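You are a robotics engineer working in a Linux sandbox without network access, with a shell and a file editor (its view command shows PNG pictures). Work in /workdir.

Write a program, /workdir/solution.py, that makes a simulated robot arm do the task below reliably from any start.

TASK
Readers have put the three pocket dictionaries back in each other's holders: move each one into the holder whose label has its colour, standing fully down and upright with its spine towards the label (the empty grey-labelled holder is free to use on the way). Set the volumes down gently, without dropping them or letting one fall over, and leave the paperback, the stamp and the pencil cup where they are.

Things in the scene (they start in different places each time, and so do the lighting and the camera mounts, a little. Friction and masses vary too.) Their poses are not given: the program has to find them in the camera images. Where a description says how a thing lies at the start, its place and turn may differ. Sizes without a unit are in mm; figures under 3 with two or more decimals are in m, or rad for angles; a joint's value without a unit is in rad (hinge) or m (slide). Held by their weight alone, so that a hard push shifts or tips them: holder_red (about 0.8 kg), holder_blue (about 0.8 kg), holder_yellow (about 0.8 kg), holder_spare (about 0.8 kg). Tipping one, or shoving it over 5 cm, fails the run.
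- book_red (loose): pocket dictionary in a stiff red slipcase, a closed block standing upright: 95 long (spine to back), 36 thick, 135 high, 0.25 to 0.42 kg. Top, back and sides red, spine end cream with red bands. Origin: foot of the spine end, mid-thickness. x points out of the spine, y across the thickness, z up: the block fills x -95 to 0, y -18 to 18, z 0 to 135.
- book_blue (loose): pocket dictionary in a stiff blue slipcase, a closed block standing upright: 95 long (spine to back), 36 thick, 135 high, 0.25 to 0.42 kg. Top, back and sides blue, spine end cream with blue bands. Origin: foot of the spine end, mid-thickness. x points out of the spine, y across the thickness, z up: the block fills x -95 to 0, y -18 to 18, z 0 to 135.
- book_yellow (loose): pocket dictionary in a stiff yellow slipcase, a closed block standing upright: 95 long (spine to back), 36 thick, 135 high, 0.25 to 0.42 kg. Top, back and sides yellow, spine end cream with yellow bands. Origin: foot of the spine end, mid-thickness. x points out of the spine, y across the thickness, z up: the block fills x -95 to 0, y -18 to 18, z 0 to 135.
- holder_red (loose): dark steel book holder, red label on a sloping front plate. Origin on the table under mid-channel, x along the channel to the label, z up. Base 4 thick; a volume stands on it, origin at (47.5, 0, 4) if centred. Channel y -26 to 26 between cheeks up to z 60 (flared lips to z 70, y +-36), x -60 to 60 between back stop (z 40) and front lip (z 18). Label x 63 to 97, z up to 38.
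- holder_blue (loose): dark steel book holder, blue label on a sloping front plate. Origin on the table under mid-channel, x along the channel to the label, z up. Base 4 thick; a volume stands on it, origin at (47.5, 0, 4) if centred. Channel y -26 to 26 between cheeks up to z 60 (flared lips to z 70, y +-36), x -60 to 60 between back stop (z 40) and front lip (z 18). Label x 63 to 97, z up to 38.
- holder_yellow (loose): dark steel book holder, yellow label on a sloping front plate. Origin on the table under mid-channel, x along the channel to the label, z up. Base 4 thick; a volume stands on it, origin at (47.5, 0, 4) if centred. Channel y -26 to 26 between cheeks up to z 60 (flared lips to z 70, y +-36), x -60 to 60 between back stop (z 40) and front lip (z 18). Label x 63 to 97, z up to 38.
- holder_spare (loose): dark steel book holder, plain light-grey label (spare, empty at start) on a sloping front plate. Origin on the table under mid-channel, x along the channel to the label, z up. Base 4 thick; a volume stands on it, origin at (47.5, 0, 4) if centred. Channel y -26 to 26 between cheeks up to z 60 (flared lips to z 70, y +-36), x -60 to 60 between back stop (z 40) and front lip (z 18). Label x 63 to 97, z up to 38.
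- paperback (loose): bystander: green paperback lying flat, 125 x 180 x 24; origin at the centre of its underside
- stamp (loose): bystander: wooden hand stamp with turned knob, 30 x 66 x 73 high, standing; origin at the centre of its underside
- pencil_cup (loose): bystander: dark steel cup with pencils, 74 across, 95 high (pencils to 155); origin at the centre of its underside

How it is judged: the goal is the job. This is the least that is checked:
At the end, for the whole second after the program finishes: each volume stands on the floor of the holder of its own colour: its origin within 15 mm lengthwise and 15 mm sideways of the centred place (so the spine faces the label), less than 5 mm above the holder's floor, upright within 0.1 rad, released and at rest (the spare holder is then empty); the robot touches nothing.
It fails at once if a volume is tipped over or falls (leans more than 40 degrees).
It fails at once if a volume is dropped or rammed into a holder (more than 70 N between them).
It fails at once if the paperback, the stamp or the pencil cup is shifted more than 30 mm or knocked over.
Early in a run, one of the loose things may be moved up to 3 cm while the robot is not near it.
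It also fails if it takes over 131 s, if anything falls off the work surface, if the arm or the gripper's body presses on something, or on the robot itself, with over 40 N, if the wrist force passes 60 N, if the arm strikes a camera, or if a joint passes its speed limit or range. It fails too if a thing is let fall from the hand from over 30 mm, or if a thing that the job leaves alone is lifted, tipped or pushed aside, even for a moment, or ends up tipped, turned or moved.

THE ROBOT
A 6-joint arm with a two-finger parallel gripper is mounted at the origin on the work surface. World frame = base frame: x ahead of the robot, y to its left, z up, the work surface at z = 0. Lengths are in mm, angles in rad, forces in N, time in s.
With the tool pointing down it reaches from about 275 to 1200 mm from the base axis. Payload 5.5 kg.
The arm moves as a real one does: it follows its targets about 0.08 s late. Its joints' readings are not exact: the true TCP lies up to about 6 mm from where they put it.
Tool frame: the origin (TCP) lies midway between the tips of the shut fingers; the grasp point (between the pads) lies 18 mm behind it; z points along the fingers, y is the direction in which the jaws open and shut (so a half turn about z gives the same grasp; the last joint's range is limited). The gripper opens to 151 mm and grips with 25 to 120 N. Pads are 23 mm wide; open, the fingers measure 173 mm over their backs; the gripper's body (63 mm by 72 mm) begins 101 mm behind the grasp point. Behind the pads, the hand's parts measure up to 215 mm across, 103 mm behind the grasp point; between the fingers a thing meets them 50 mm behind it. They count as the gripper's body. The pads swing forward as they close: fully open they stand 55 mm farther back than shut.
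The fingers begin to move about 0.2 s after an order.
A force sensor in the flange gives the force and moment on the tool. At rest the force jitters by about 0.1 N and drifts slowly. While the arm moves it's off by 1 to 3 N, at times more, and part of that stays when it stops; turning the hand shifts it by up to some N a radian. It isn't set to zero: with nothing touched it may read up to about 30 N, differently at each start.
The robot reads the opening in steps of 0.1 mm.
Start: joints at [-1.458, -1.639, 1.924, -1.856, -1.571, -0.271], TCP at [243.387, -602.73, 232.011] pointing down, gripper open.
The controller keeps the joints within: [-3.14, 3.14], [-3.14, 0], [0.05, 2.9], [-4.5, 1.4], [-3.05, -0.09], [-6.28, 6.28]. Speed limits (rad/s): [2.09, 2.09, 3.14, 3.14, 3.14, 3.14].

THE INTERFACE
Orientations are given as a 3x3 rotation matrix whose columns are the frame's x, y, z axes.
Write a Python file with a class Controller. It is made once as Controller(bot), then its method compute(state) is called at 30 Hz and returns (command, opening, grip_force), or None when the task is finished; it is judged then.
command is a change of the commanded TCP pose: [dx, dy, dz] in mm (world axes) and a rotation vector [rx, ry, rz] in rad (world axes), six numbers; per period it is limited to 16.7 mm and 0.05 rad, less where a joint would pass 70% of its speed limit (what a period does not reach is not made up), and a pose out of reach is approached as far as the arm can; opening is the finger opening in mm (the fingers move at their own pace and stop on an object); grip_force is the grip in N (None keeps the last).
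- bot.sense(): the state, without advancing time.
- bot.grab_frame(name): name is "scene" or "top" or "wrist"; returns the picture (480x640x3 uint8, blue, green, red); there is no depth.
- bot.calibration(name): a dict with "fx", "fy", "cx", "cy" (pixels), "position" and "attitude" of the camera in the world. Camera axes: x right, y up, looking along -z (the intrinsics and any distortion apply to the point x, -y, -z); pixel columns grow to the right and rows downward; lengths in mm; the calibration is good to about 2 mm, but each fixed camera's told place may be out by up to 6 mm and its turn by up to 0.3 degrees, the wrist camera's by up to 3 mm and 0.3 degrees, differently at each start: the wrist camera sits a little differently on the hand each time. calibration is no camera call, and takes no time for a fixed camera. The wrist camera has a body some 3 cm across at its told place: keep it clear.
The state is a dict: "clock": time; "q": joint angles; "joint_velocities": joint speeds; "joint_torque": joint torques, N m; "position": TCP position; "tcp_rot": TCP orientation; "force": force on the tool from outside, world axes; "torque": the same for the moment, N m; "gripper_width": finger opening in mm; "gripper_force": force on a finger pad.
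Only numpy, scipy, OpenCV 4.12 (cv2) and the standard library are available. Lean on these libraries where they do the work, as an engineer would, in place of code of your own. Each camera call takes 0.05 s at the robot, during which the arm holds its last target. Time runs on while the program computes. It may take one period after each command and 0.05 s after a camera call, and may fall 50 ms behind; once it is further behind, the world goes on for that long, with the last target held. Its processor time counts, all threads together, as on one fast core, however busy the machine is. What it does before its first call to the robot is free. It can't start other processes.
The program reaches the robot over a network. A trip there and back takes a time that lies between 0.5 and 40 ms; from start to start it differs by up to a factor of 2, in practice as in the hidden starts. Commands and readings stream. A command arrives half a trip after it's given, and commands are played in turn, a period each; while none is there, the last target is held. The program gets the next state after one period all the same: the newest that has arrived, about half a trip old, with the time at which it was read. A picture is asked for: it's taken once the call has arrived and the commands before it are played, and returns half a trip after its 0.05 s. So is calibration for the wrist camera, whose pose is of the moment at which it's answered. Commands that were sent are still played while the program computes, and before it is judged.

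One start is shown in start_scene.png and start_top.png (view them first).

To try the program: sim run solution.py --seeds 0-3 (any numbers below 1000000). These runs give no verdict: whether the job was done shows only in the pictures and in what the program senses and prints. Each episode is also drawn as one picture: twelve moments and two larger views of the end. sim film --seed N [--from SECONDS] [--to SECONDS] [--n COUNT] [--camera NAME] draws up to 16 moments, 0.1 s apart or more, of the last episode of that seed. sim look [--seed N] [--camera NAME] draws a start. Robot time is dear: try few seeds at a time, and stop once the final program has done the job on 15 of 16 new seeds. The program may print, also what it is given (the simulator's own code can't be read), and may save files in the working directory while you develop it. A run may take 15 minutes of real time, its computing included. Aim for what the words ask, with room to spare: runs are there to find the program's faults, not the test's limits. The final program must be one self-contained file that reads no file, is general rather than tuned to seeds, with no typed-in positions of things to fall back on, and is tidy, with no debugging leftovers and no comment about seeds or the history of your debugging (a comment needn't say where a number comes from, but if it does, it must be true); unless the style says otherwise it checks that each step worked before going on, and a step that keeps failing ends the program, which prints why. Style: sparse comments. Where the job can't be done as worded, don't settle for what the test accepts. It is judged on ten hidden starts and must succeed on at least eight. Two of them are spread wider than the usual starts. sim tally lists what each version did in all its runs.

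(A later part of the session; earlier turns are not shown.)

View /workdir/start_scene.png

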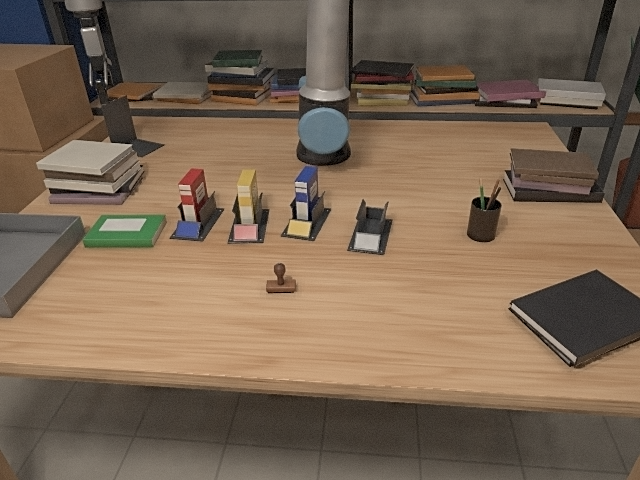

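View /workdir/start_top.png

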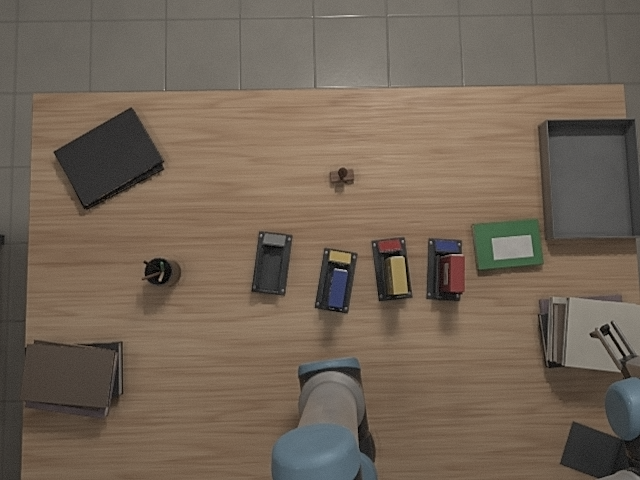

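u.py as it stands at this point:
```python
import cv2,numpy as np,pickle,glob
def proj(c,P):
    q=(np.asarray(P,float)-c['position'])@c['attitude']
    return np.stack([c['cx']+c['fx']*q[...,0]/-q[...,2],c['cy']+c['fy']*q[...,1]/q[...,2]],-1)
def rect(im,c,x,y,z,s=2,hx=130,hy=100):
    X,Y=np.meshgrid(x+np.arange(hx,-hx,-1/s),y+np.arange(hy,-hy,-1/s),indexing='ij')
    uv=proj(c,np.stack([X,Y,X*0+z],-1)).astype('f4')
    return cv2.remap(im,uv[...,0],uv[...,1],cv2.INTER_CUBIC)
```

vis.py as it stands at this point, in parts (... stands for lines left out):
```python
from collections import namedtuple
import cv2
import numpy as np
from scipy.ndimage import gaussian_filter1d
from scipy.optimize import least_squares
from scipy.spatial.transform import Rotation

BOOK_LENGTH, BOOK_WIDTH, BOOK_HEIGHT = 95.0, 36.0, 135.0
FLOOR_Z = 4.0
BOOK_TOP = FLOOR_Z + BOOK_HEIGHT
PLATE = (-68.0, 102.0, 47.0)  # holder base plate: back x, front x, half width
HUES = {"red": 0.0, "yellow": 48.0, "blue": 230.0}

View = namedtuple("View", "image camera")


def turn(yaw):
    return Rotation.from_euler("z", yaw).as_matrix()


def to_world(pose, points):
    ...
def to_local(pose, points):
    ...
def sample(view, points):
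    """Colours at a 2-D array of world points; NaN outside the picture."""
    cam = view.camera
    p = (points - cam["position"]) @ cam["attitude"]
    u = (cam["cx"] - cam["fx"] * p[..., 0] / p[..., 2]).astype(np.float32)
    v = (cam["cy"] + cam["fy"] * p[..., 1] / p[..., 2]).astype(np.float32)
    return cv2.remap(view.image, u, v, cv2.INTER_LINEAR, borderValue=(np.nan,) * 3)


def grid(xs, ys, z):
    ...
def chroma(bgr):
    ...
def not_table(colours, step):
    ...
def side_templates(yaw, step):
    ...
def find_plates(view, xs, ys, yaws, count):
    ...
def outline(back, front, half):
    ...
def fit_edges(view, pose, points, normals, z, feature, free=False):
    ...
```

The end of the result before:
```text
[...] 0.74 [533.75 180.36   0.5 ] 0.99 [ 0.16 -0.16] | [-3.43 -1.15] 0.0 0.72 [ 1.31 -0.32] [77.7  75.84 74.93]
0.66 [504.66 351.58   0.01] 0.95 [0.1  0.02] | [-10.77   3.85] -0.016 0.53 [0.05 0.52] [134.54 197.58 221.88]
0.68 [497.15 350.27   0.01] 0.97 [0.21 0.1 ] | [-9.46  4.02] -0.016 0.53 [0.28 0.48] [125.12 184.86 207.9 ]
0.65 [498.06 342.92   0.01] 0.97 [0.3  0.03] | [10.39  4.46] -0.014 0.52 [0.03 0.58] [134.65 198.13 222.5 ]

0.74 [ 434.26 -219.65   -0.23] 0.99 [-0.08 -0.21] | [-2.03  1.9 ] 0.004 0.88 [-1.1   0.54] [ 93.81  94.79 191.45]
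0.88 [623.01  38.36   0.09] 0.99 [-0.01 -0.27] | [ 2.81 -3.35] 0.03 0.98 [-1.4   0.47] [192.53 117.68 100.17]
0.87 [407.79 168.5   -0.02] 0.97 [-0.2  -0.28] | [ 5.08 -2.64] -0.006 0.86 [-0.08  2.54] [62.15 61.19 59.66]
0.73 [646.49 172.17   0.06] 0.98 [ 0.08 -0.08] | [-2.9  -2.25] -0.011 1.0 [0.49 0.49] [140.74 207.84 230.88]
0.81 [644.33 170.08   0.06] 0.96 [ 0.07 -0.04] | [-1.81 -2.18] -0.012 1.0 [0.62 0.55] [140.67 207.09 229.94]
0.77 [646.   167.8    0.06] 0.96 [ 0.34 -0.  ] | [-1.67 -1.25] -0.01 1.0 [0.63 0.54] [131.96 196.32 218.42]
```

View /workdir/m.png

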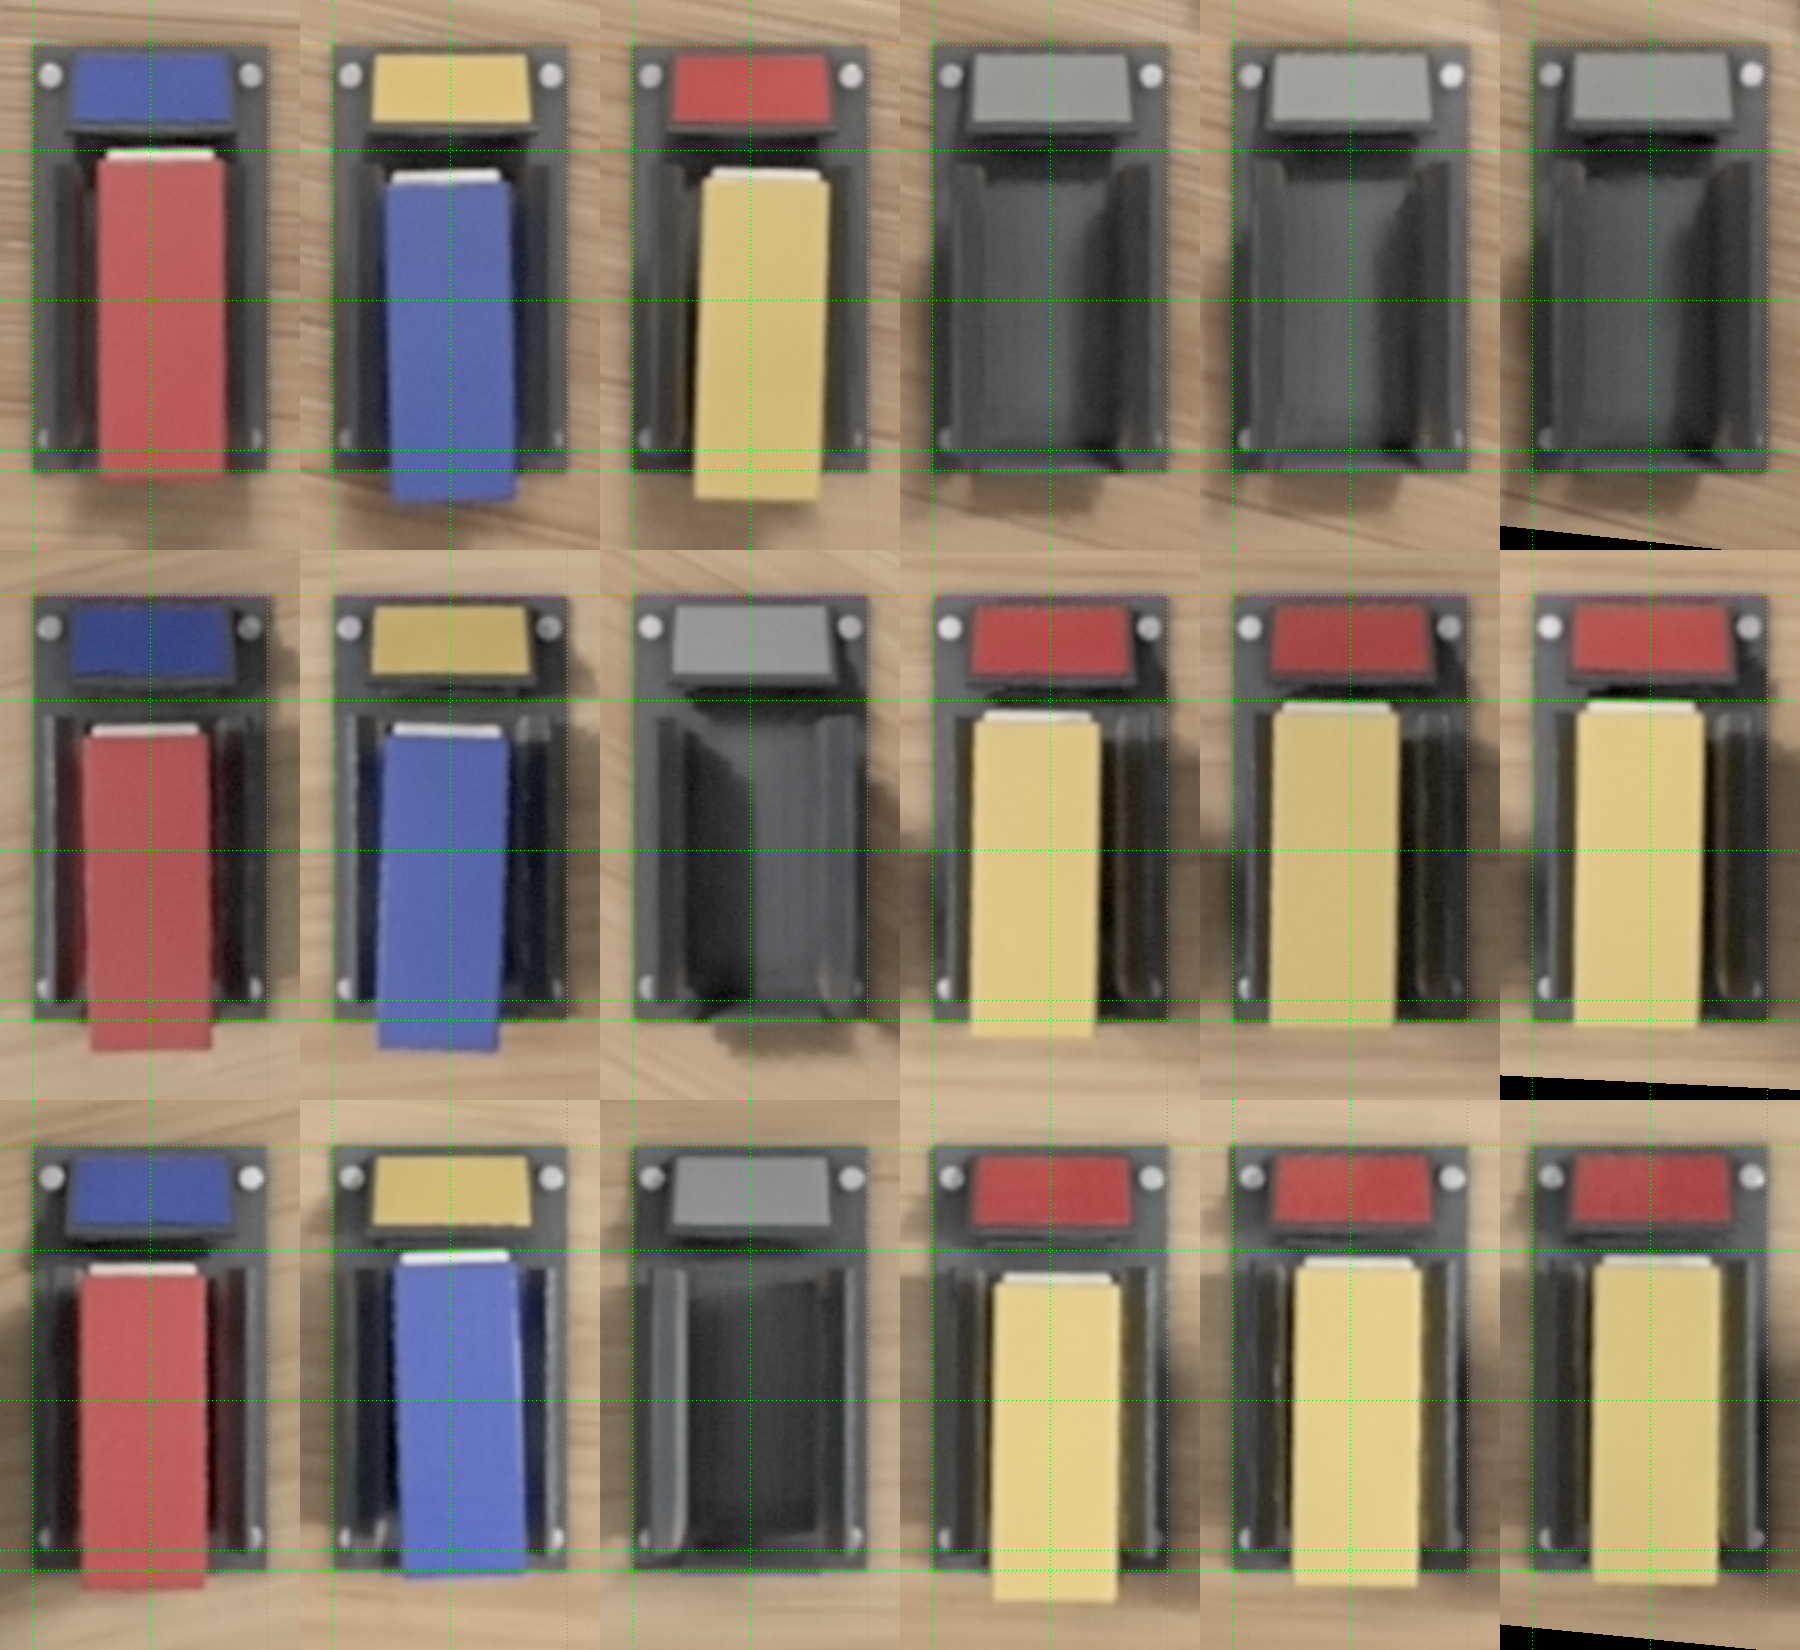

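```bash
cd /workdir; cat > solution.py <<'E'
"""Sorts three pocket dictionaries into the holders labelled with their colours.

The top camera finds the holders roughly. The wrist camera measures each one from
straight above just before it is used. Volumes are set down under force control.
Lengths are in mm; a pose on the table is (x, y, yaw).
"""
from collections import namedtuple
from dataclasses import dataclass

import cv2
import numpy as np
from scipy.ndimage import gaussian_filter1d
from scipy.optimize import least_squares
from scipy.spatial.transform import Rotation

RATE = 30
TIME_LIMIT = 128.0
TRIES = 3
MAX_TRANSFERS = 6

FLOOR_Z = 4.0
BOOK_TOP = FLOOR_Z + 135.0
BOOK_LENGTH, BOOK_WIDTH = 95.0, 36.0
SPINE_STRIP = 3.0  # cream part of a volume's top face
PLATE = (-70.0, 100.0, 47.0)  # a holder's base plate: back x, front x, half width
LABEL_CENTRE = (82.0, 20.0)  # x, z
HUES = {"red": 0.0, "yellow": 46.0, "blue": 230.0}
COLOUR_AXES = {"red": (0, -1, 1), "yellow": (-1, 1, 0), "blue": (1, -1, 0)}  # BGR weights
SPARE = "spare"

TRAVEL_Z = 280.0  # a carried volume clears the other volumes and the pencils
GRASP_Z = 98.0
LOOK_X = 35.0  # camera's place along a holder
OPENING = 58.0
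GRIP = 30.0
BUMP_FORCE = 10.0
TOUCH_FORCE = 6.0
TOUCH_SPEED = 5.0
TOUCH_RANGE = 7.0
HAND_DOWN = np.diag([1.0, -1.0, -1.0])

View = namedtuple("View", "image camera")
Book = namedtuple("Book", "colour pose backwards")


class Failure(Exception):
    pass


@dataclass(eq=False)
class Holder:
    pose: np.ndarray
    label: str = None
    book: Book = None

    def is_sorted(self):
        if self.book is None or self.book.colour != self.label or self.book.backwards:
            return False
        along, across, _ = to_local(self.pose, [*self.book.pose[:2], 0])
        return abs(along) < 11 and abs(across) < 9


def turn(yaw):
    return Rotation.from_euler("z", yaw).as_matrix()


def to_world(pose, points):
    return np.asarray(points, float) @ turn(pose[2]).T + [pose[0], pose[1], 0.0]


def to_local(pose, points):
    return (np.asarray(points, float) - [pose[0], pose[1], 0.0]) @ turn(pose[2])


def shifted(pose, dx, dy=0.0, dyaw=0.0):
    return np.append(to_world(pose, [dx, dy, 0])[:2], pose[2] + dyaw)


def distance(a, b):
    return np.hypot(a[0] - b[0], a[1] - b[1])


def span(half, step):
    return np.arange(-int(half / step), int(half / step) + 1) * step


def grid(xs, ys, z):
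    x, y = np.meshgrid(xs, ys, indexing="ij")
    return np.dstack([x, y, np.full(x.shape, z)])


def sample(view, points):
    """Colours at a 2-D array of world points; NaN outside the picture."""
    cam = view.camera
    p = (points - cam["position"]) @ cam["attitude"]
    u = (cam["cx"] - cam["fx"] * p[..., 0] / p[..., 2]).astype(np.float32)
    v = (cam["cy"] + cam["fy"] * p[..., 1] / p[..., 2]).astype(np.float32)
    return cv2.remap(view.image, u, v, cv2.INTER_LINEAR, borderValue=(np.nan,) * 3)


def patch_colour(view, pose, x, z, half_x, half_y):
    points = to_world(pose, grid(x + span(half_x, 1.0), span(half_y, 1.0), z))
    return np.median(np.nan_to_num(sample(view, points)), (0, 1))


def colour_name(bgr):
    """The nearest of the volumes' colours, or None for grey."""
    hue, saturation, _ = cv2.cvtColor(np.float32([[bgr]]), cv2.COLOR_BGR2HSV)[0, 0]
    if saturation < 0.18 or np.ptp(bgr) < 22:
        return None
    return min(HUES, key=lambda name: abs((hue - HUES[name] + 180) % 360 - 180))


def not_table(colours, step):
    """0 on bare wood, rising to 1 on things that are darker or of another tint."""
    colours = np.where(np.isnan(colours), np.nanmedian(colours, (0, 1)), colours)
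    tint = np.diff(np.log(colours + 4.0), axis=-1)
    green_blue, red_green = tint[..., 0], tint[..., 1]
    wood = np.median(tint[(red_green > 0.05) & (green_blue > 0.08)], axis=0)
    off_tint = np.linalg.norm(tint - wood, axis=-1) / np.linalg.norm(wood)
    red = colours[..., 2]
    light = cv2.medianBlur(red.astype(np.uint8), int(150 / step) * 2 + 1) + 1.0
    other = np.clip(np.maximum(2.5 * off_tint - 0.75, 2.4 - 3.0 * red / light), 0, 1)
    paperback = (red_green < -0.1) & (green_blue > 0.05)
    return np.where(paperback, 0.3, other).astype(np.float32)


def side_templates(yaw, step):
    """Kernels that compare bands inside and outside the plate's front, left, right and back."""
    back, front, half = PLATE
    p = grid(span(135, step), span(135, step), 0.0) @ turn(yaw)
    gaps = np.array([p[..., 0] - front, p[..., 1] - half, -p[..., 1] - half, back - p[..., 0]])
    kernels = []
    for k, gap in enumerate(gaps):
        band = (np.delete(gaps, k, 0).max(0) < 0) * np.clip((20 - abs(gap)) / step, 0, 1)
        inner, outer = band * np.clip(-gap / step, 0, 1), band * np.clip(gap / step, 0, 1)
        kernels.append((inner / inner.sum() - outer / outer.sum()).astype(np.float32))
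    return kernels


def match_plates(view, xs, ys, yaws, allowed, sides=4):
    """Yields rough holder poses, best first, at the places that allowed(x, y) admits."""
    step = xs[1] - xs[0]
    points = grid(xs, ys, FLOOR_Z)
    other = not_table(sample(view, points), step)
    scores = []
    for yaw in yaws:
        contrast = np.array([cv2.filter2D(other, -1, kernel, borderType=cv2.BORDER_REPLICATE)
                             for kernel in side_templates(yaw, step)[:sides]])
        scores.append((contrast.mean(0) + contrast.min(0)) / 2)
    x, y = points[..., 0], points[..., 1]
    best, which = np.max(scores, 0) * allowed(x, y), np.argmax(scores, 0)
    while best.max() > 0.25:
        at = np.unravel_index(best.argmax(), best.shape)
        yield np.array([x[at], y[at], yaws[which[at]]])
        best[np.hypot(x - x[at], y - y[at]) < 90] = 0


def outline(back, front, half):
    """Points round a rectangle, and their outward normals."""
    rows = [(x, s * half, 0, s) for x in np.arange(back + 4, front - 3, 3.0) for s in (-1, 1)]
    rows += [(x, y, s, 0) for y in span(half - 3, 1.5) for x, s in ((back, -1), (front, 1))]
    return np.hsplit(np.array(rows), 2)


def fit_edges(view, pose, points, normals, z, feature):
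    """Moves an outline onto edges where the feature rises outwards; None if it does not fit."""
    lever = points[:, 0] * normals[:, 1] - points[:, 1] * normals[:, 0]
    jacobian = np.column_stack([normals, lever / 100, np.ones(len(points))])  # x, y, yaw, swell
    for reach in (7.0, 4.0, 3.0):
        offsets = span(reach + 2, 0.25)
        probes = points[:, None] + offsets[:, None] * normals[:, None]
        colours = sample(view, to_world(pose, np.dstack([probes, np.full(probes.shape[:2], z)])))
        slope = np.nan_to_num(gaussian_filter1d(feature(colours), 3, axis=1, order=1))[:, 8:-8]
        found = offsets[8:-8][slope.argmax(1)]
        clear = slope.max(1) >= 0.2 * np.median(slope.max(1))
        fit = least_squares(lambda d: (jacobian @ d - found)[clear], np.zeros(4),
                            lambda d: jacobian[clear], loss="cauchy", f_scale=0.7).x
        pose = shifted(pose, fit[0], fit[1], fit[2] / 100)
    agrees = clear & (abs(jacobian @ fit - found) < 1.5)
    ends = normals[:, 0] != 0
    good = agrees[ends].mean() > 0.4 and agrees[~ends].mean() > 0.6 and abs(fit[3]) < 2
    return pose if good else None


def find_holder(view, guess):
    """Rough pose of the holder near a guess; its back may be hidden by a volume."""
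    return next(match_plates(view, guess[0] + span(190, 3.0), guess[1] + span(190, 3.0),
                             guess[2] + span(0.36, 0.06),
                             lambda x, y: distance((x, y), guess) < 55, sides=3), None)


def fit_holder(view, rough):
    points, normals = outline(*PLATE)
    seen = points[:, 0] > -55
    return fit_edges(view, rough, points[seen], normals[seen], FLOOR_Z,
                     lambda colours: np.log(colours[..., 2] + 10))


def fit_book(view, holder_pose, colour):
    """The volume in a holder. Its pose is of its middle, pointing the holder's way."""
    axis = np.float32(COLOUR_AXES[colour])
    case = BOOK_LENGTH - SPINE_STRIP
    xs, ys = span(70, 1.0), span(35, 1.0)
    strength = np.nan_to_num(sample(view, to_world(holder_pose, grid(xs, ys, BOOK_TOP))) @ axis)
    cover = cv2.blur(strength, (int(BOOK_WIDTH), int(case)), borderType=cv2.BORDER_CONSTANT)
    i, j = np.unravel_index(cover.argmax(), cover.shape)
    pose = fit_edges(view, shifted(holder_pose, xs[i], ys[j]),
                     *outline(-case / 2, case / 2, BOOK_WIDTH / 2), BOOK_TOP,
                     lambda colours: -colours @ axis)
    if pose is None:
        return None
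    front, back = (max(patch_colour(view, pose, end * (case / 2 + out), BOOK_TOP, 0, 10).min()
                       for out in (1, 2)) for end in (1, -1))
    backwards = back > 1.15 * front
    return Book(colour, shifted(pose, (-0.5 if backwards else 0.5) * SPINE_STRIP), backwards)


def next_transfer(holders):
    """A volume whose own holder is empty goes home; otherwise one is moved out of the way."""
    empty = next(h for h in holders if h.book is None)
    wrong = [h for h in holders if h.book and not h.is_sorted()]
    for source in wrong:
        if source.book.colour == empty.label:
            return source, empty
    return min(wrong, key=lambda h: distance(h.pose, empty.pose)), empty


class Controller:
    def __init__(self, bot):
        self.bot = bot
        self.state = bot.sense()
        self.opening = self.state["gripper_width"]
        self.adopt_measured_pose()
        wrist = bot.calibration("wrist")["position"]
        self.camera_offset = (wrist - self.target[:3]) @ turn(self.target[3])
        self.camera_fix = np.zeros(3)
        self.steps = self.run()

    def compute(self, state):
        self.state = state
        try:
            if state["clock"] > TIME_LIMIT:
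                raise Failure("out of time")
            return next(self.steps, None)
        except Failure as failure:
            print(f"Stopped: {failure}")
            return None

    # Motion. The target is (x, y, z, yaw), with the hand pointing down.

    def adopt_measured_pose(self):
        rot = self.state["tcp_rot"]
        self.target = np.append(self.state["position"], np.arctan2(rot[1][0], rot[0][0]))

    def force(self):
        return np.array(self.state["force"])

    def step_to(self, target):
        change = target - self.target
        self.target = target
        return np.array([*change[:3], 0, 0, change[3]]), self.opening, GRIP

    def wait(self, seconds):
        """Holds still; returns the mean of the last few force readings."""
        forces = []
        for _ in range(round(seconds * RATE)):
            yield self.step_to(self.target)
            forces.append(self.force())
        return np.mean(forces[-3:], 0)

    def glide(self, goal, speed, guarded=False):
        """A smooth straight move at a mean speed; returns False if it was stopped by a bump."""
        start, rest = self.target, self.force()
        change = np.asarray(goal) - start
        length = np.linalg.norm(change[:3])
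        seconds = max(length / speed, np.sqrt(length / 250), abs(change[3]) / 0.85, 0.3)
        for u in np.linspace(0, 1, int(seconds * RATE) + 2)[1:]:
            yield self.step_to(start + change * u * u * (3 - 2 * u))
            if guarded and np.linalg.norm(self.force() - rest) > BUMP_FORCE:
                return False
        return True

    def glide_z(self, z, speed, guarded=False):
        return self.glide([*self.target[:2], z, self.target[3]], speed, guarded)

    def travel(self, pose):
        goal = np.array([pose[0], pose[1], TRAVEL_Z, pose[2]])
        for _ in range(TRIES):
            yield from self.glide(goal, 230)
            yield from self.wait(0.35)
            rot_error = turn(goal[3]) @ HAND_DOWN - self.state["tcp_rot"]
            if np.linalg.norm(goal[:3] - self.state["position"]) < 1 and abs(rot_error).max() < 0.01:
                return
            yield from self.wait(0.3)
            self.adopt_measured_pose()
        raise Failure(f"cannot reach {goal.round(1)}")

    def set_fingers(self, opening):
        """Moves the fingers and waits until they have stopped."""
        self.opening = opening
        yield from self.wait(0.4)
        for _ in range(20):
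            width = self.state["gripper_width"]
            yield from self.wait(0.15)
            if abs(self.state["gripper_width"] - width) < 0.25:
                return

    def is_holding(self):
        return abs(self.state["gripper_width"] - BOOK_WIDTH) < 4 and self.state["gripper_force"] > 5

    # Looking

    def picture(self, name):
        image = self.bot.grab_frame(name).astype(np.float32)
        camera = dict(self.bot.calibration(name))
        if name == "wrist":
            camera["position"] = camera["position"] + turn(self.target[3]) @ self.camera_fix
        return View(image, camera)

    def look(self, holder, hand_turn=0.0, contents=True):
        """Measures a holder from straight above and updates it; returns whether that worked."""
        for _ in range(TRIES):
            guess = holder.pose
            yield from self.travel(shifted(shifted(guess, LOOK_X, 0, hand_turn), *-self.camera_offset[:2]))
            view = self.picture("wrist")
            rough = find_holder(view, guess)
            if rough is None:
                continue
            pose = fit_holder(view, rough)
            holder.pose = rough if pose is None else pose
            if pose is None or distance(pose, guess) > 14:
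                continue
            if not contents:
                return True
            colour = colour_name(patch_colour(view, pose, 0, BOOK_TOP, 25, 6))
            book = colour and fit_book(view, pose, colour)
            if colour and not book:
                continue
            holder.label = colour_name(patch_colour(view, pose, *LABEL_CENTRE, 7, 20)) or SPARE
            holder.book = book
            return True
        return False

    def measure(self, holder, **options):
        if not (yield from self.look(holder, **options)):
            raise Failure(f"cannot make out the {holder.label} holder")

    def survey(self):
        for _ in range(TRIES):
            candidates = list(match_plates(
                self.picture("top"), np.arange(150, 1000, 4.0), span(680, 4.0), span(1.5, 0.1),
                lambda x, y: (x > 270) & (np.hypot(x, y) > 330) & (np.hypot(x, y) < 1000)))
            likely = sorted(candidates[:4], key=lambda pose: pose[1])
            holders = {}
            for pose in likely + candidates[4:6]:
                holder = Holder(pose)
                if len(holders) < 4 and (yield from self.look(holder)):
                    holders.setdefault(holder.label, holder)
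            books = sorted(h.book.colour for h in holders.values() if h.book)
            if len(holders) == 4 and books == sorted(HUES):
                return list(holders.values())
            yield from self.travel(self.home)
        raise Failure(f"found only the holders {list(holders)} and the volumes {books}")

    def calibrate(self, holder):
        """Finds the wrist camera's mounting error from how a holder seems to shift as the hand turns."""
        for _ in range(TRIES):
            before = holder.pose
            yield from self.measure(holder, hand_turn=-np.pi / 2, contents=False)
            turned, turned_hand = holder.pose, turn(self.target[3])
            yield from self.measure(holder, contents=False)
            fix = np.linalg.solve((turn(self.target[3]) - turned_hand)[:2, :2], (turned - holder.pose)[:2])
            if distance(before, holder.pose) < 1.5 and np.linalg.norm(fix) < 10:
                self.camera_fix[:2] = fix
                return
        raise Failure("the wrist camera's views do not agree")

    # Handling

    def pick(self, holder):
        for _ in range(TRIES):
            yield from self.measure(holder)
            book = holder.book
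            if book is None:
                raise Failure(f"the volume in the {holder.label} holder has gone")
            yield from self.travel(book.pose)
            if ((yield from self.glide_z(BOOK_TOP + 15, 180, guarded=True))
                    and (yield from self.glide_z(GRASP_Z, 55, guarded=True))):
                yield from self.wait(0.15)
                yield from self.set_fingers(0.0)
                if self.is_holding():
                    if (yield from self.glide_z(TRAVEL_Z, 120, guarded=True)):
                        holder.book = None
                        return book
                    raise Failure(f"the {book.colour} volume is caught in its holder")
                yield from self.set_fingers(OPENING)
            yield from self.glide_z(TRAVEL_Z, 150)
        raise Failure(f"cannot grip the {book.colour} volume")

    def touch_down(self):
        """Lowers the volume until the holder's floor bears it; False if it meets something else."""
        if not ((yield from self.glide_z(GRASP_Z + 80, 180, guarded=True))
                and (yield from self.glide_z(GRASP_Z + TOUCH_RANGE, 45, guarded=True))):
            return False
        rest = yield from self.wait(0.35)
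        while self.force()[2] - rest[2] < TOUCH_FORCE:
            if self.target[2] < GRASP_Z - TOUCH_RANGE or np.linalg.norm(self.force() - rest) > 2 * BUMP_FORCE:
                return False
            yield self.step_to(self.target - [0, 0, TOUCH_SPEED / RATE, 0])
        yield from self.glide_z(self.state["position"][2], TOUCH_SPEED)
        return True

    def place(self, book, holder):
        for _ in range(TRIES):
            yield from self.measure(holder, contents=False)
            half_turn = -np.copysign(np.pi, holder.pose[2]) if book.backwards else 0.0
            yield from self.travel(shifted(holder.pose, 0, 0, half_turn))
            if not self.is_holding():
                raise Failure(f"lost hold of the {book.colour} volume")
            if (yield from self.touch_down()):
                break
            yield from self.glide_z(TRAVEL_Z, 120)
        else:
            raise Failure(f"the {book.colour} volume will not go into the {holder.label} holder")
        yield from self.set_fingers(OPENING)
        if self.state["gripper_width"] < OPENING - 5:
            raise Failure("the fingers did not open")
        if not (yield from self.glide_z(TRAVEL_Z, 150, guarded=True)):
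            raise Failure(f"the hand caught on something above the {holder.label} holder")
        yield from self.measure(holder)
        if holder.book is None or holder.book.colour != book.colour:
            raise Failure(f"the {book.colour} volume is not standing in the {holder.label} holder")

    def run(self):
        self.home = self.target[[0, 1, 3]]
        yield from self.glide_z(TRAVEL_Z, 150)
        self.opening = OPENING
        holders = yield from self.survey()
        yield from self.calibrate(holders[-1])
        transfers = 0
        while any(h.book and not h.is_sorted() for h in holders):
            transfers += 1
            if transfers > MAX_TRANSFERS:
                raise Failure("the volumes keep ending up out of place")
            source, destination = next_transfer(holders)
            book = yield from self.pick(source)
            yield from self.place(book, destination)
        print("Done: each volume stands in the holder of its colour.")
E
cat > devtail.py <<'E'

import pickle,time
np.set_printoptions(precision=2,suppress=True,linewidth=160)
Base=Controller
class Controller(Base):
    def __init__(s,bot):
        s.log=[];s.pics=[];super().__init__(bot)
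    def compute(s,st):
        try: r=super().compute(st)
        except Exception:
            import traceback;print(traceback.format_exc());r=None
        s.log.append([st['clock'],*st['position'],*st['force'],st['gripper_width'],st['gripper_force'],s.target[2],*st['torque']])
        if r is None:
            f='data/r_%d.pkl'%(time.time()*10);print(f);pickle.dump((np.array(s.log),s.pics),open(f,'wb'))
        return r
    def picture(s,n):
        v=super().picture(n); s.pics.append((n,v.image.astype('u1'),v.camera,s.state['clock'],getattr(s,'h',None) and s.h.pose.copy())); return v
    def look(s,h,**k):
        s.h=h;n=len(s.pics);p=h.pose
        r=yield from super().look(h,**k)
        b=h.book if k.get('contents',True) else None
        print('%.1f'%s.state['clock'],'look',r,len(s.pics)-n,h.label,h.pose,'moved %.1f'%distance(p,h.pose),b and (b.colour,to_local(h.pose,[*b.pose[:2],0])[:2],round(float(b.pose[2]-h.pose[2]),3),bool(b.backwards)) or '')
        return r
    def calibrate(s,h):
        yield from super().calibrate(h); print('fix',s.camera_fix)
    def touch_down(s):
        r=yield from super().touch_down(); print('   touch',r,'%.1f'%(s.state['position'][2]-GRASP_Z),s.state['gripper_width'],s.state['gripper_force']); return r
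E
cat > t3.py <<'E'
from solution import *
import pickle,glob,time
np.set_printoptions(precision=2,suppress=True)
for f in sorted(glob.glob('data/q_*')):
  for d in pickle.load(open(f,'rb'))[1:]:
    v=View(d[1].astype('f4'),d[2]);t=time.process_time()
    r=find_holder(v,d[4]);p=fit_holder(v,r);c=colour_name(patch_colour(v,p,0,BOOK_TOP,25,6))
    print(r,p,colour_name(patch_colour(v,p,*LABEL_CENTRE,7,20)),c and fit_book(v,p,c),round(time.process_time()-t,2))
E
python3 t3.py && cat solution.py devtail.py > dev.py && sim run dev.py --seeds 24
```

```text
[ 573.   -283.      0.06] [ 573.52 -282.99    0.06] blue Book(colour='red', pose=array([ 574.68, -285.84,    0.07]), backwards=np.False_) 0.1
[ 609.  -146.     0.2] [ 609.87 -147.26    0.22] yellow Book(colour='blue', pose=array([ 604.13, -145.91,    0.25]), backwards=np.False_) 0.1
[573.  -14.    0.2] [573.41 -14.28   0.2 ] red Book(colour='yellow', pose=array([569.17, -16.34,   0.17]), backwards=np.False_) 0.09
[620.   174.     0.24] [620.46 172.47   0.27] None None 0.09
[617.   174.     0.24] [619.56 172.87   0.27] None None 0.09
[617.   174.     0.24] [619.12 171.6    0.27] None None 0.08
[ 425.   -368.     -0.26] [ 425.07 -367.07   -0.24] blue Book(colour='red', pose=array([ 419.89, -365.24,   -0.22]), backwards=np.False_) 0.09
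[632.   -42.    -0.06] [631.54 -40.3   -0.05] yellow Book(colour='blue', pose=array([624.8 , -36.6 ,  -0.08]), backwards=np.False_) 0.09
[537.   175.     0.56] [535.77 181.49   0.5 ] None None 0.08
[505.   348.     0.04] [506.73 351.63   0.01] red Book(colour='yellow', pose=array([503.95, 355.33,  -0.01]), backwards=np.False_) 0.09
[499.   348.     0.04] [499.25 350.34   0.  ] red Book(colour='yellow', pose=array([497.1 , 354.16,  -0.01]), backwards=np.False_) 0.09
[499.   342.     0.04] [500.36 342.96   0.01] red Book(colour='yellow', pose=array([497.92, 347.49,  -0.01]), backwards=np.False_) 0.09
[ 437.   -219.     -0.24] [ 436.33 -220.16   -0.23] blue Book(colour='red', pose=array([ 434.43, -217.53,   -0.22]), backwards=np.False_) 0.09
[626.   39.    0.1] [625.28  38.56   0.09] yellow Book(colour='blue', pose=array([627.48,  35.54,   0.12]), backwards=np.False_) 0.09
[410. 170.   0.] [409.89 168.44  -0.02] None None 0.08
[649.  171.    0.1] [648.65 172.27   0.06] red Book(colour='yellow', pose=array([643.32, 169.8 ,   0.05]), backwards=np.False_) 0.09
[646.   171.     0.04] [646.43 170.22   0.06] red Book(colour='yellow', pose=array([642.26, 167.77,   0.05]), backwards=np.False_) 0.09
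[646.  165.    0.1] [648.38 167.9    0.06] red Book(colour='yellow', pose=array([644.  , 166.4 ,   0.05]), backwards=np.False_) 0.09
seed 24: ran (59.68 s, 1.83 s of it while the program computed)
  peaks (forces smoothed over 0.04 s; joint_speed as a share of its limit): {'wrist_N': 10.29, 'joint_speed': 0.47}
  printed:
    2.7 look True 1 blue [ 425.09 -367.07   -0.25] moved 11.1 ('red', array([-5.46,  0.55]), 0.022, False)
    4.9 look True 1 yellow [631.55 -40.38  -0.05] moved 10.5 ('blue', array([-6.93,  3.39]), -0.029, False)
    6.4 look True 1 spare [535.54 181.29   0.5 ] moved 6.2 
    7.8 look True 1 red [507.33 351.28   0.01] moved 9.4 ('yellow', array([-2.98,  3.58]), -0.012, False)
    10.2 look True 1 red [508.15 343.41   0.01] moved 7.9 
    12.6 look True 1 red [507.45 351.26   0.01] moved 7.9 
    fix [-3.6  -4.25  0.  ]
    13.4 look True 1 red [503.41 346.94   0.  ] moved 5.9 ('yellow', array([-2.8 ,  3.62]), -0.013, False)
    19.7 look True 1 spare [534.54 175.74   0.5 ] moved 5.6 
       touch True -0.0 35.112 31.341106295585632
    27.8 look True 1 spare [534.3  175.71   0.5 ] moved 0.2 ('yellow', array([0.39, 1.11]), 0.002, False)
    30.6 look True 1 blue [ 420.57 -370.65   -0.24] moved 5.8 ('red', array([-5.48,  0.36]), 0.02, False)
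    39.0 look True 1 red [504.99 345.77   0.01] moved 2.0 
       touch True 0.6 35.24400000000001 31.105828285217285
    47.0 look True 1 red [503.65 347.03   0.01] moved 1.8 ('red', array([ 0.94, -2.56]), -0.0, False)
    49.3 look True 1 yellow [627.97 -44.68  -0.05] moved 5.6 ('blue', array([-7.08,  3.32]), -0.028, False)
    58.1 look False 3 blue [ 420.57 -373.65   -0.24] moved 3.0 
    Stopped: cannot make out the blue holder
    data/r_17992160136.pkl
seed 24 drawn, picture: /workdir/pics/film_5_24.png
1 run
```

```bash
cd /workdir; python3 -c "
from u import *
L,P=pickle.load(open(sorted(glob.glob('data/r_*'))[-1],'rb'))
I=[p[1][:400] for p in P if p[3]>19 and p[3]<20 or 38<p[3]<40 or p[3]>55]
cv2.imwrite('m.png',np.hstack(I[:3]))
np.set_printoptions(precision=2,suppress=True,linewidth=160)
print(L[(L[:,0]>14)&(L[:,0]<18.5)][::3,[0,3,9,4,5,6,7,8]])
print(L[(L[:,0]>20.5)&(L[:,0]<26.5)][::2,[0,3,9,4,5,6,7,8]])
"
```

View /workdir/m.png

```text
[[ 14.01 280.13 280.    -4.44  -5.99   7.53  57.95   0.  ]
 [ 14.11 280.01 280.    -1.95  -5.74   7.69  57.95   0.  ]
 [ 14.21 279.94 280.    -1.31  -4.79   6.39  57.95   0.  ]
 [ 14.31 279.9  280.    -2.45  -4.93   6.69  57.95   0.  ]
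 [ 14.41 279.96 280.    -2.64  -5.14   6.49  57.95   0.  ]
 [ 14.51 279.97 273.61  -2.7   -4.8    6.84  57.95   0.  ]
 [ 14.61 277.09 257.    -2.47  -4.88   9.07  57.95   0.  ]
 [ 14.71 264.61 233.99  -2.2   -4.85   9.27  57.95   0.  ]
 [ 14.81 244.   208.43  -2.1   -5.     7.96  57.95   0.  ]
 [ 14.91 219.13 184.15  -1.    -5.41   7.28  57.95   0.  ]
 [ 15.01 194.   164.98  -3.26  -3.67   6.66  57.95   0.  ]
 [ 15.11 172.37 154.76  -1.75  -4.73   6.06  57.95   0.  ]
 [ 15.21 158.27 153.33  -2.13  -5.96   5.86  57.95   0.  ]
 [ 15.31 153.59 150.1   -2.91  -5.26   7.33  57.95   0.  ]
 [ 15.41 151.48 144.74  -2.37  -5.25   7.35  57.95   0.  ]
 [ 15.51 147.1  137.85  -2.26  -4.77   7.46  57.95   0.  ]
 [ 15.61 140.82 130.05  -1.95  -4.99   7.18  57.95   0.  ]
 [ 15.71 133.34 121.95  -2.43  -4.97   6.78  57.95   0.  ]
 [ 15.81 125.31 114.15  -2.58  -4.7    7.97  57.95   0.  ]
 [ 15.91 117.33 107.26  -2.65  -5.95   7.26  57.95   0.  ]
 [ 16.01 110.01 101.9   -2.6   -5.27   6.78  57.95   0.  ]
 [ 16.11 103.97  98.67  -3.19  -5.55   7.06  57.95   0.  ]
 [ 16.21  99.8   98.    -2.87  -5.43   6.31  57.95   0.  ]
 [ 16.31  98.06  98.    -2.72  -5.16   6.42  57.95   0.  ]
 [ 16.41  97.94  98.    -2.56  -5.3    6.45  57.95   0.  ]
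 [ 16.51  97.98  98.    -2.31  -5.22   6.58  57.95   0.  ]
 [ 16.61  98.    98.    -2.48  -5.65   6.44  54.25   0.  ]
 [ 16.71  98.    98.    -2.37  -5.43   6.75  38.41   0.  ]
 [ 16.81  98.22  98.    -2.46  -4.44   8.69  35.24  31.02]
 [ 16.91  98.21  99.    -2.49  -4.31   8.84  35.24  31.02]
 [ 17.01  98.4  103.98  -2.37  -5.88   2.21  35.11  30.57]
 [ 17.11 101.27 112.6   -2.62  -4.96   1.24  35.11  30.59]
 [ 17.21 108.35 124.24  -2.52  -5.54   1.53  35.11  30.59]
 [ 17.31 118.79 138.31  -3.36  -4.88   2.02  35.11  30.59]
 [ 17.41 131.9  154.2   -3.53  -4.95   1.4   35.11  30.59]
 [ 17.51 147.09 171.3   -3.34  -4.69   2.    35.11  30.59]
 [ 17.61 163.74 189.    -2.94  -5.03   2.18  35.11  30.59]
 [ 17.71 181.25 206.7   -1.93  -5.88   3.43  35.11  30.58]
 [ 17.81 199.   223.8   -2.33  -5.07   2.46  35.11  30.58]
 [ 17.91 216.41 239.69  -2.4   -5.77   3.52  35.11  30.58]
 [ 18.01 232.85 253.76  -2.35  -4.21   3.17  35.11  30.58]
 [ 18.11 247.73 265.4   -3.27  -4.4    3.33  35.11  30.58]
 [ 18.21 260.43 274.02  -3.46  -3.88   2.79  35.11  30.58]
 [ 18.31 270.35 279.    -2.11  -5.23   2.44  35.11  30.58]
 [ 18.41 276.89 280.    -3.04  -4.9    3.61  35.11  30.58]]
[[ 20.51 279.53 280.    -1.7   -5.27   2.82  35.11  30.63]
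 [ 20.57 279.54 280.    -1.87  -5.52   2.87  35.11  30.63]
 [ 20.64 279.56 280.    -1.85  -5.35   2.7   35.11  30.63]
 [ 20.71 279.58 277.14  -1.71  -5.42   3.    35.11  30.63]
 [ 20.77 279.35 269.39  -1.91  -5.44   3.72  35.11  30.62]
 [ 20.84 276.77 257.97  -1.45  -5.97   5.52  35.11  30.61]
 [ 20.91 269.78 244.1   -2.28  -6.23   3.95  35.11  30.62]
 [ 20.98 258.99 229.    -1.55  -6.14   5.12  35.11  30.62]
 [ 21.04 245.41 213.9   -0.52  -4.92   3.78  35.11  30.63]
 [ 21.11 230.53 200.03  -2.58  -5.68   4.19  35.11  30.63]
 [ 21.18 215.47 188.61  -1.68  -6.37   2.58  35.11  30.64]
 [ 21.24 201.47 180.86  -1.31  -6.8    1.05  35.11  30.64]
 [ 21.31 189.78 178.    -1.3   -4.35   0.46  35.11  30.63]
 [ 21.38 181.77 177.65  -1.23  -4.92   0.73  35.11  30.62]
 [ 21.44 177.95 176.62  -2.5   -5.64   1.26  35.11  30.62]
 [ 21.51 177.   174.98  -1.69  -5.45   3.53  35.11  30.6 ]
 [ 21.57 176.2  172.8   -1.49  -5.23   3.63  35.11  30.6 ]
 [ 21.64 174.75 170.12  -1.89  -5.63   3.17  35.11  30.6 ]
 [ 21.71 172.66 167.01  -2.19  -5.5    3.21  35.11  30.6 ]
 [ 21.77 170.06 163.53  -2.19  -5.11   3.14  35.11  30.6 ]
 [ 21.84 167.01 159.73  -1.71  -5.09   3.14  35.11  30.6 ]
 [ 21.91 163.57 155.68  -2.08  -5.59   3.29  35.11  30.6 ]
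 [ 21.98 159.82 151.44  -1.67  -5.45   3.68  35.11  30.6 ]
 [ 22.04 155.8  147.07  -1.25  -5.51   3.74  35.11  30.6 ]
 [ 22.11 151.58 142.62  -1.44  -5.82   3.12  35.11  30.6 ]
 [ 22.18 147.23 138.15  -1.76  -4.63   3.47  35.11  30.6 ]
 [ 22.24 142.79 133.73  -2.04  -5.44   3.32  35.11  30.6 ]
 [ 22.31 138.32 129.42  -1.65  -5.58   3.25  35.11  30.6 ]
 [ 22.38 133.9  125.26  -2.31  -5.09   3.2   35.11  30.6 ]
 [ 22.44 129.58 121.33  -2.1   -4.92   2.57  35.11  30.6 ]
 [ 22.51 125.41 117.69  -1.95  -5.18   2.76  35.11  30.6 ]
 [ 22.57 121.45 114.38  -1.85  -5.15   2.23  35.11  30.6 ]
 [ 22.64 117.78 111.48  -1.92  -4.76   2.67  35.11  30.6 ]
 [ 22.71 114.44 109.04  -0.83  -4.87   2.9   35.11  30.6 ]
 [ 22.77 111.49 107.13  -1.64  -4.84   2.69  35.11  30.6 ]
 [ 22.84 109.   105.79  -2.19  -4.94   2.73  35.11  30.6 ]
 [ 22.91 107.02 105.09  -1.7   -5.62   2.76  35.11  30.6 ]
 [ 22.98 105.62 105.    -1.52  -5.02   2.99  35.11  30.6 ]
 [ 23.04 104.84 105.    -1.46  -4.84   3.16  35.11  30.6 ]
 [ 23.11 104.62 105.    -1.7   -5.16   3.21  35.11  30.6 ]
 [ 23.18 104.62 105.    -1.7   -4.85   3.43  35.11  30.6 ]
 [ 23.24 104.64 105.    -1.54  -5.13   3.5   35.11  30.6 ]
 [ 23.31 104.65 104.83  -1.46  -5.01   3.07  35.11  30.6 ]
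 [ 23.38 104.65 104.5   -1.8   -5.21   3.56  35.11  30.6 ]
 [ 23.44 104.5  104.17  -1.68  -5.23   3.41  35.11  30.6 ]
 [ 23.51 104.2  103.83  -1.94  -4.81   3.46  35.11  30.6 ]
 [ 23.57 103.86 103.5   -2.11  -5.33   3.23  35.11  30.6 ]
 [ 23.64 103.53 103.17  -1.67  -5.41   3.68  35.11  30.6 ]
 [ 23.71 103.19 102.83  -1.47  -4.96   3.76  35.11  30.6 ]
 [ 23.77 102.86 102.5   -1.61  -4.92   3.63  35.11  30.6 ]
 [ 23.84 102.52 102.17  -1.6   -5.19   3.42  35.11  30.6 ]
 [ 23.91 102.19 101.83  -1.63  -5.09   3.57  35.11  30.6 ]
 [ 23.98 101.86 101.5   -1.84  -5.19   3.61  35.11  30.6 ]
 [ 24.04 101.53 101.17  -1.33  -5.18   3.17  35.11  30.6 ]
 [ 24.11 101.19 100.83  -1.8   -4.96   3.36  35.11  30.6 ]
 [ 24.18 100.86 100.5   -1.84  -5.06   3.06  35.11  30.6 ]
 [ 24.24 100.53 100.17  -1.83  -5.22   3.1   35.11  30.6 ]
 [ 24.31 100.19  99.83  -1.61  -4.91   3.15  35.11  30.6 ]
 [ 24.38  99.86  99.5   -1.6   -4.94   3.03  35.11  30.6 ]
 [ 24.44  99.53  99.17  -2.05  -4.8    3.16  35.11  30.6 ]
 [ 24.51  99.19  98.83  -1.89  -5.03   3.32  35.11  30.6 ]
 [ 24.57  98.86  98.5   -1.84  -4.85   2.91  35.11  30.6 ]
 [ 24.64  98.52  98.17  -1.4   -5.02   3.45  35.11  30.6 ]
 [ 24.71  98.2   97.83  -1.46  -5.03   3.22  35.11  30.6 ]
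 [ 24.77  97.96  97.68  -5.01  -4.75  11.13  35.11  31.48]
 [ 24.84  97.91  97.73  -7.07  -4.84  16.19  35.11  32.07]
 [ 24.91  97.91  97.82  -5.76  -4.87  14.12  35.11  31.81]
 [ 24.98  97.93  97.9   -5.05  -4.89  12.7   35.11  31.72]
 [ 25.04  97.94  97.96  -4.4   -4.95  10.91  35.11  31.53]
 [ 25.11  97.96  97.96  -3.27  -5.06   9.28  35.11  31.34]
 [ 25.18  97.96  97.96  -2.94  -4.78   8.07  35.11  31.25]
 [ 25.24  97.96  97.96  -3.01  -5.     8.43  35.11  31.24]
 [ 25.31  97.96  97.96  -3.04  -5.11   8.21  35.11  31.24]
 [ 25.38  97.9   97.96  -1.59  -4.97   6.81  38.94   0.  ]
 [ 25.44  97.95  97.96  -1.51  -5.38   7.12  49.5    0.  ]
 [ 25.51  97.97  97.96  -1.44  -5.41   7.33  57.68   0.  ]
 [ 25.57  97.97  97.96  -1.44  -5.3    6.94  57.95   0.  ]
 [ 25.64  97.96  97.96  -1.55  -5.07   6.99  57.95   0.  ]
 [ 25.71  97.97  97.96  -1.33  -5.26   7.31  57.95   0.  ]
 [ 25.77  97.96  98.36  -1.53  -5.25   6.81  57.95   0.  ]
 [ 25.84  97.97 101.36  -1.39  -5.05   6.92  57.95   0.  ]
 [ 25.91  98.54 107.04  -1.61  -5.32   6.79  57.95   0.  ]
 [ 25.98 101.17 115.05  -1.92  -4.63   5.91  57.95   0.  ]
 [ 26.04 106.43 125.04  -2.47  -6.04   5.53  57.95   0.  ]
 [ 26.11 114.11 136.67  -2.73  -6.48   6.28  57.95   0.  ]
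 [ 26.18 123.83 149.59  -3.42  -6.29   6.22  57.95   0.  ]
 [ 26.24 135.25 163.46  -3.77  -6.45   5.82  57.95   0.  ]
 [ 26.31 148.01 177.94  -2.98  -6.53   6.19  57.95   0.  ]
 [ 26.38 161.77 192.67  -1.85  -5.91   5.27  57.95   0.  ]
 [ 26.44 176.17 207.32  -1.84  -5.75   5.63  57.95   0.  ]]
```

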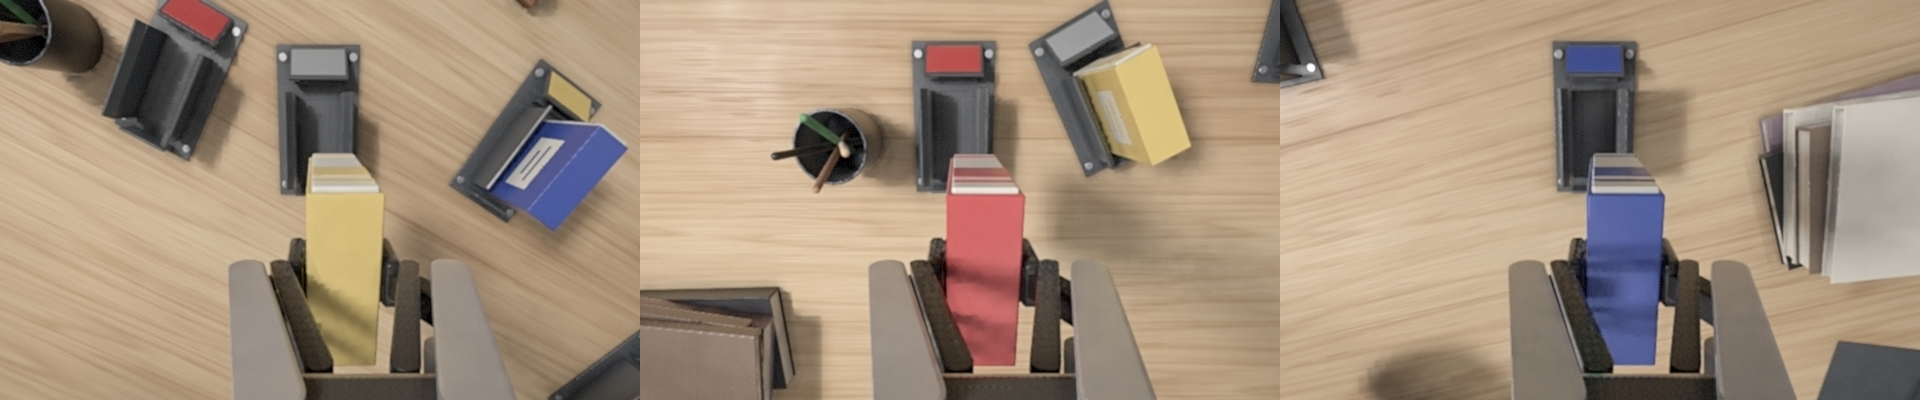

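```bash
cd /workdir; cat > t4.py <<'E'
from solution import *
import pickle,glob
np.set_printoptions(precision=1,suppress=True,linewidth=200)
L,P=pickle.load(open(sorted(glob.glob('data/r_*'))[-1],'rb'))
O=[]
for p in [p for p in P if p[3]>19 and p[3]<20 or 38<p[3]<40 or p[3]>55]:
    v=View(p[1].astype('f4'),p[2]); r=find_holder(v,p[4]); print(p[3],p[4],r,fit_holder(v,r))
    im=sample(v,to_world(p[4],grid(np.arange(120,-100,-1/3),np.arange(65,-65,-1/3),4.)))
    for y in(47,-47,0): im[::4,int((65-y)*3)]=(0,255,0)
    O.append(im)
cv2.imwrite('m.png',np.nan_to_num(np.hstack(O)).astype('u1'))
E
python3 t4.py
```

View /workdir/m.png

```text
19.675 [535.5 181.3   0.5] [538.5 169.3   0.6] [534.5 175.7   0.5]
38.9583 [503.4 346.9   0. ] [503.4 340.9   0.1] [505.  345.8   0. ]
56.425 [ 420.6 -370.6   -0.2] [ 420.6 -373.6   -0.2] None
57.2833 [ 420.6 -373.6   -0.2] [ 420.6 -373.6   -0.2] None
58.15 [ 420.6 -373.6   -0.2] [ 420.6 -373.6   -0.2] None
```

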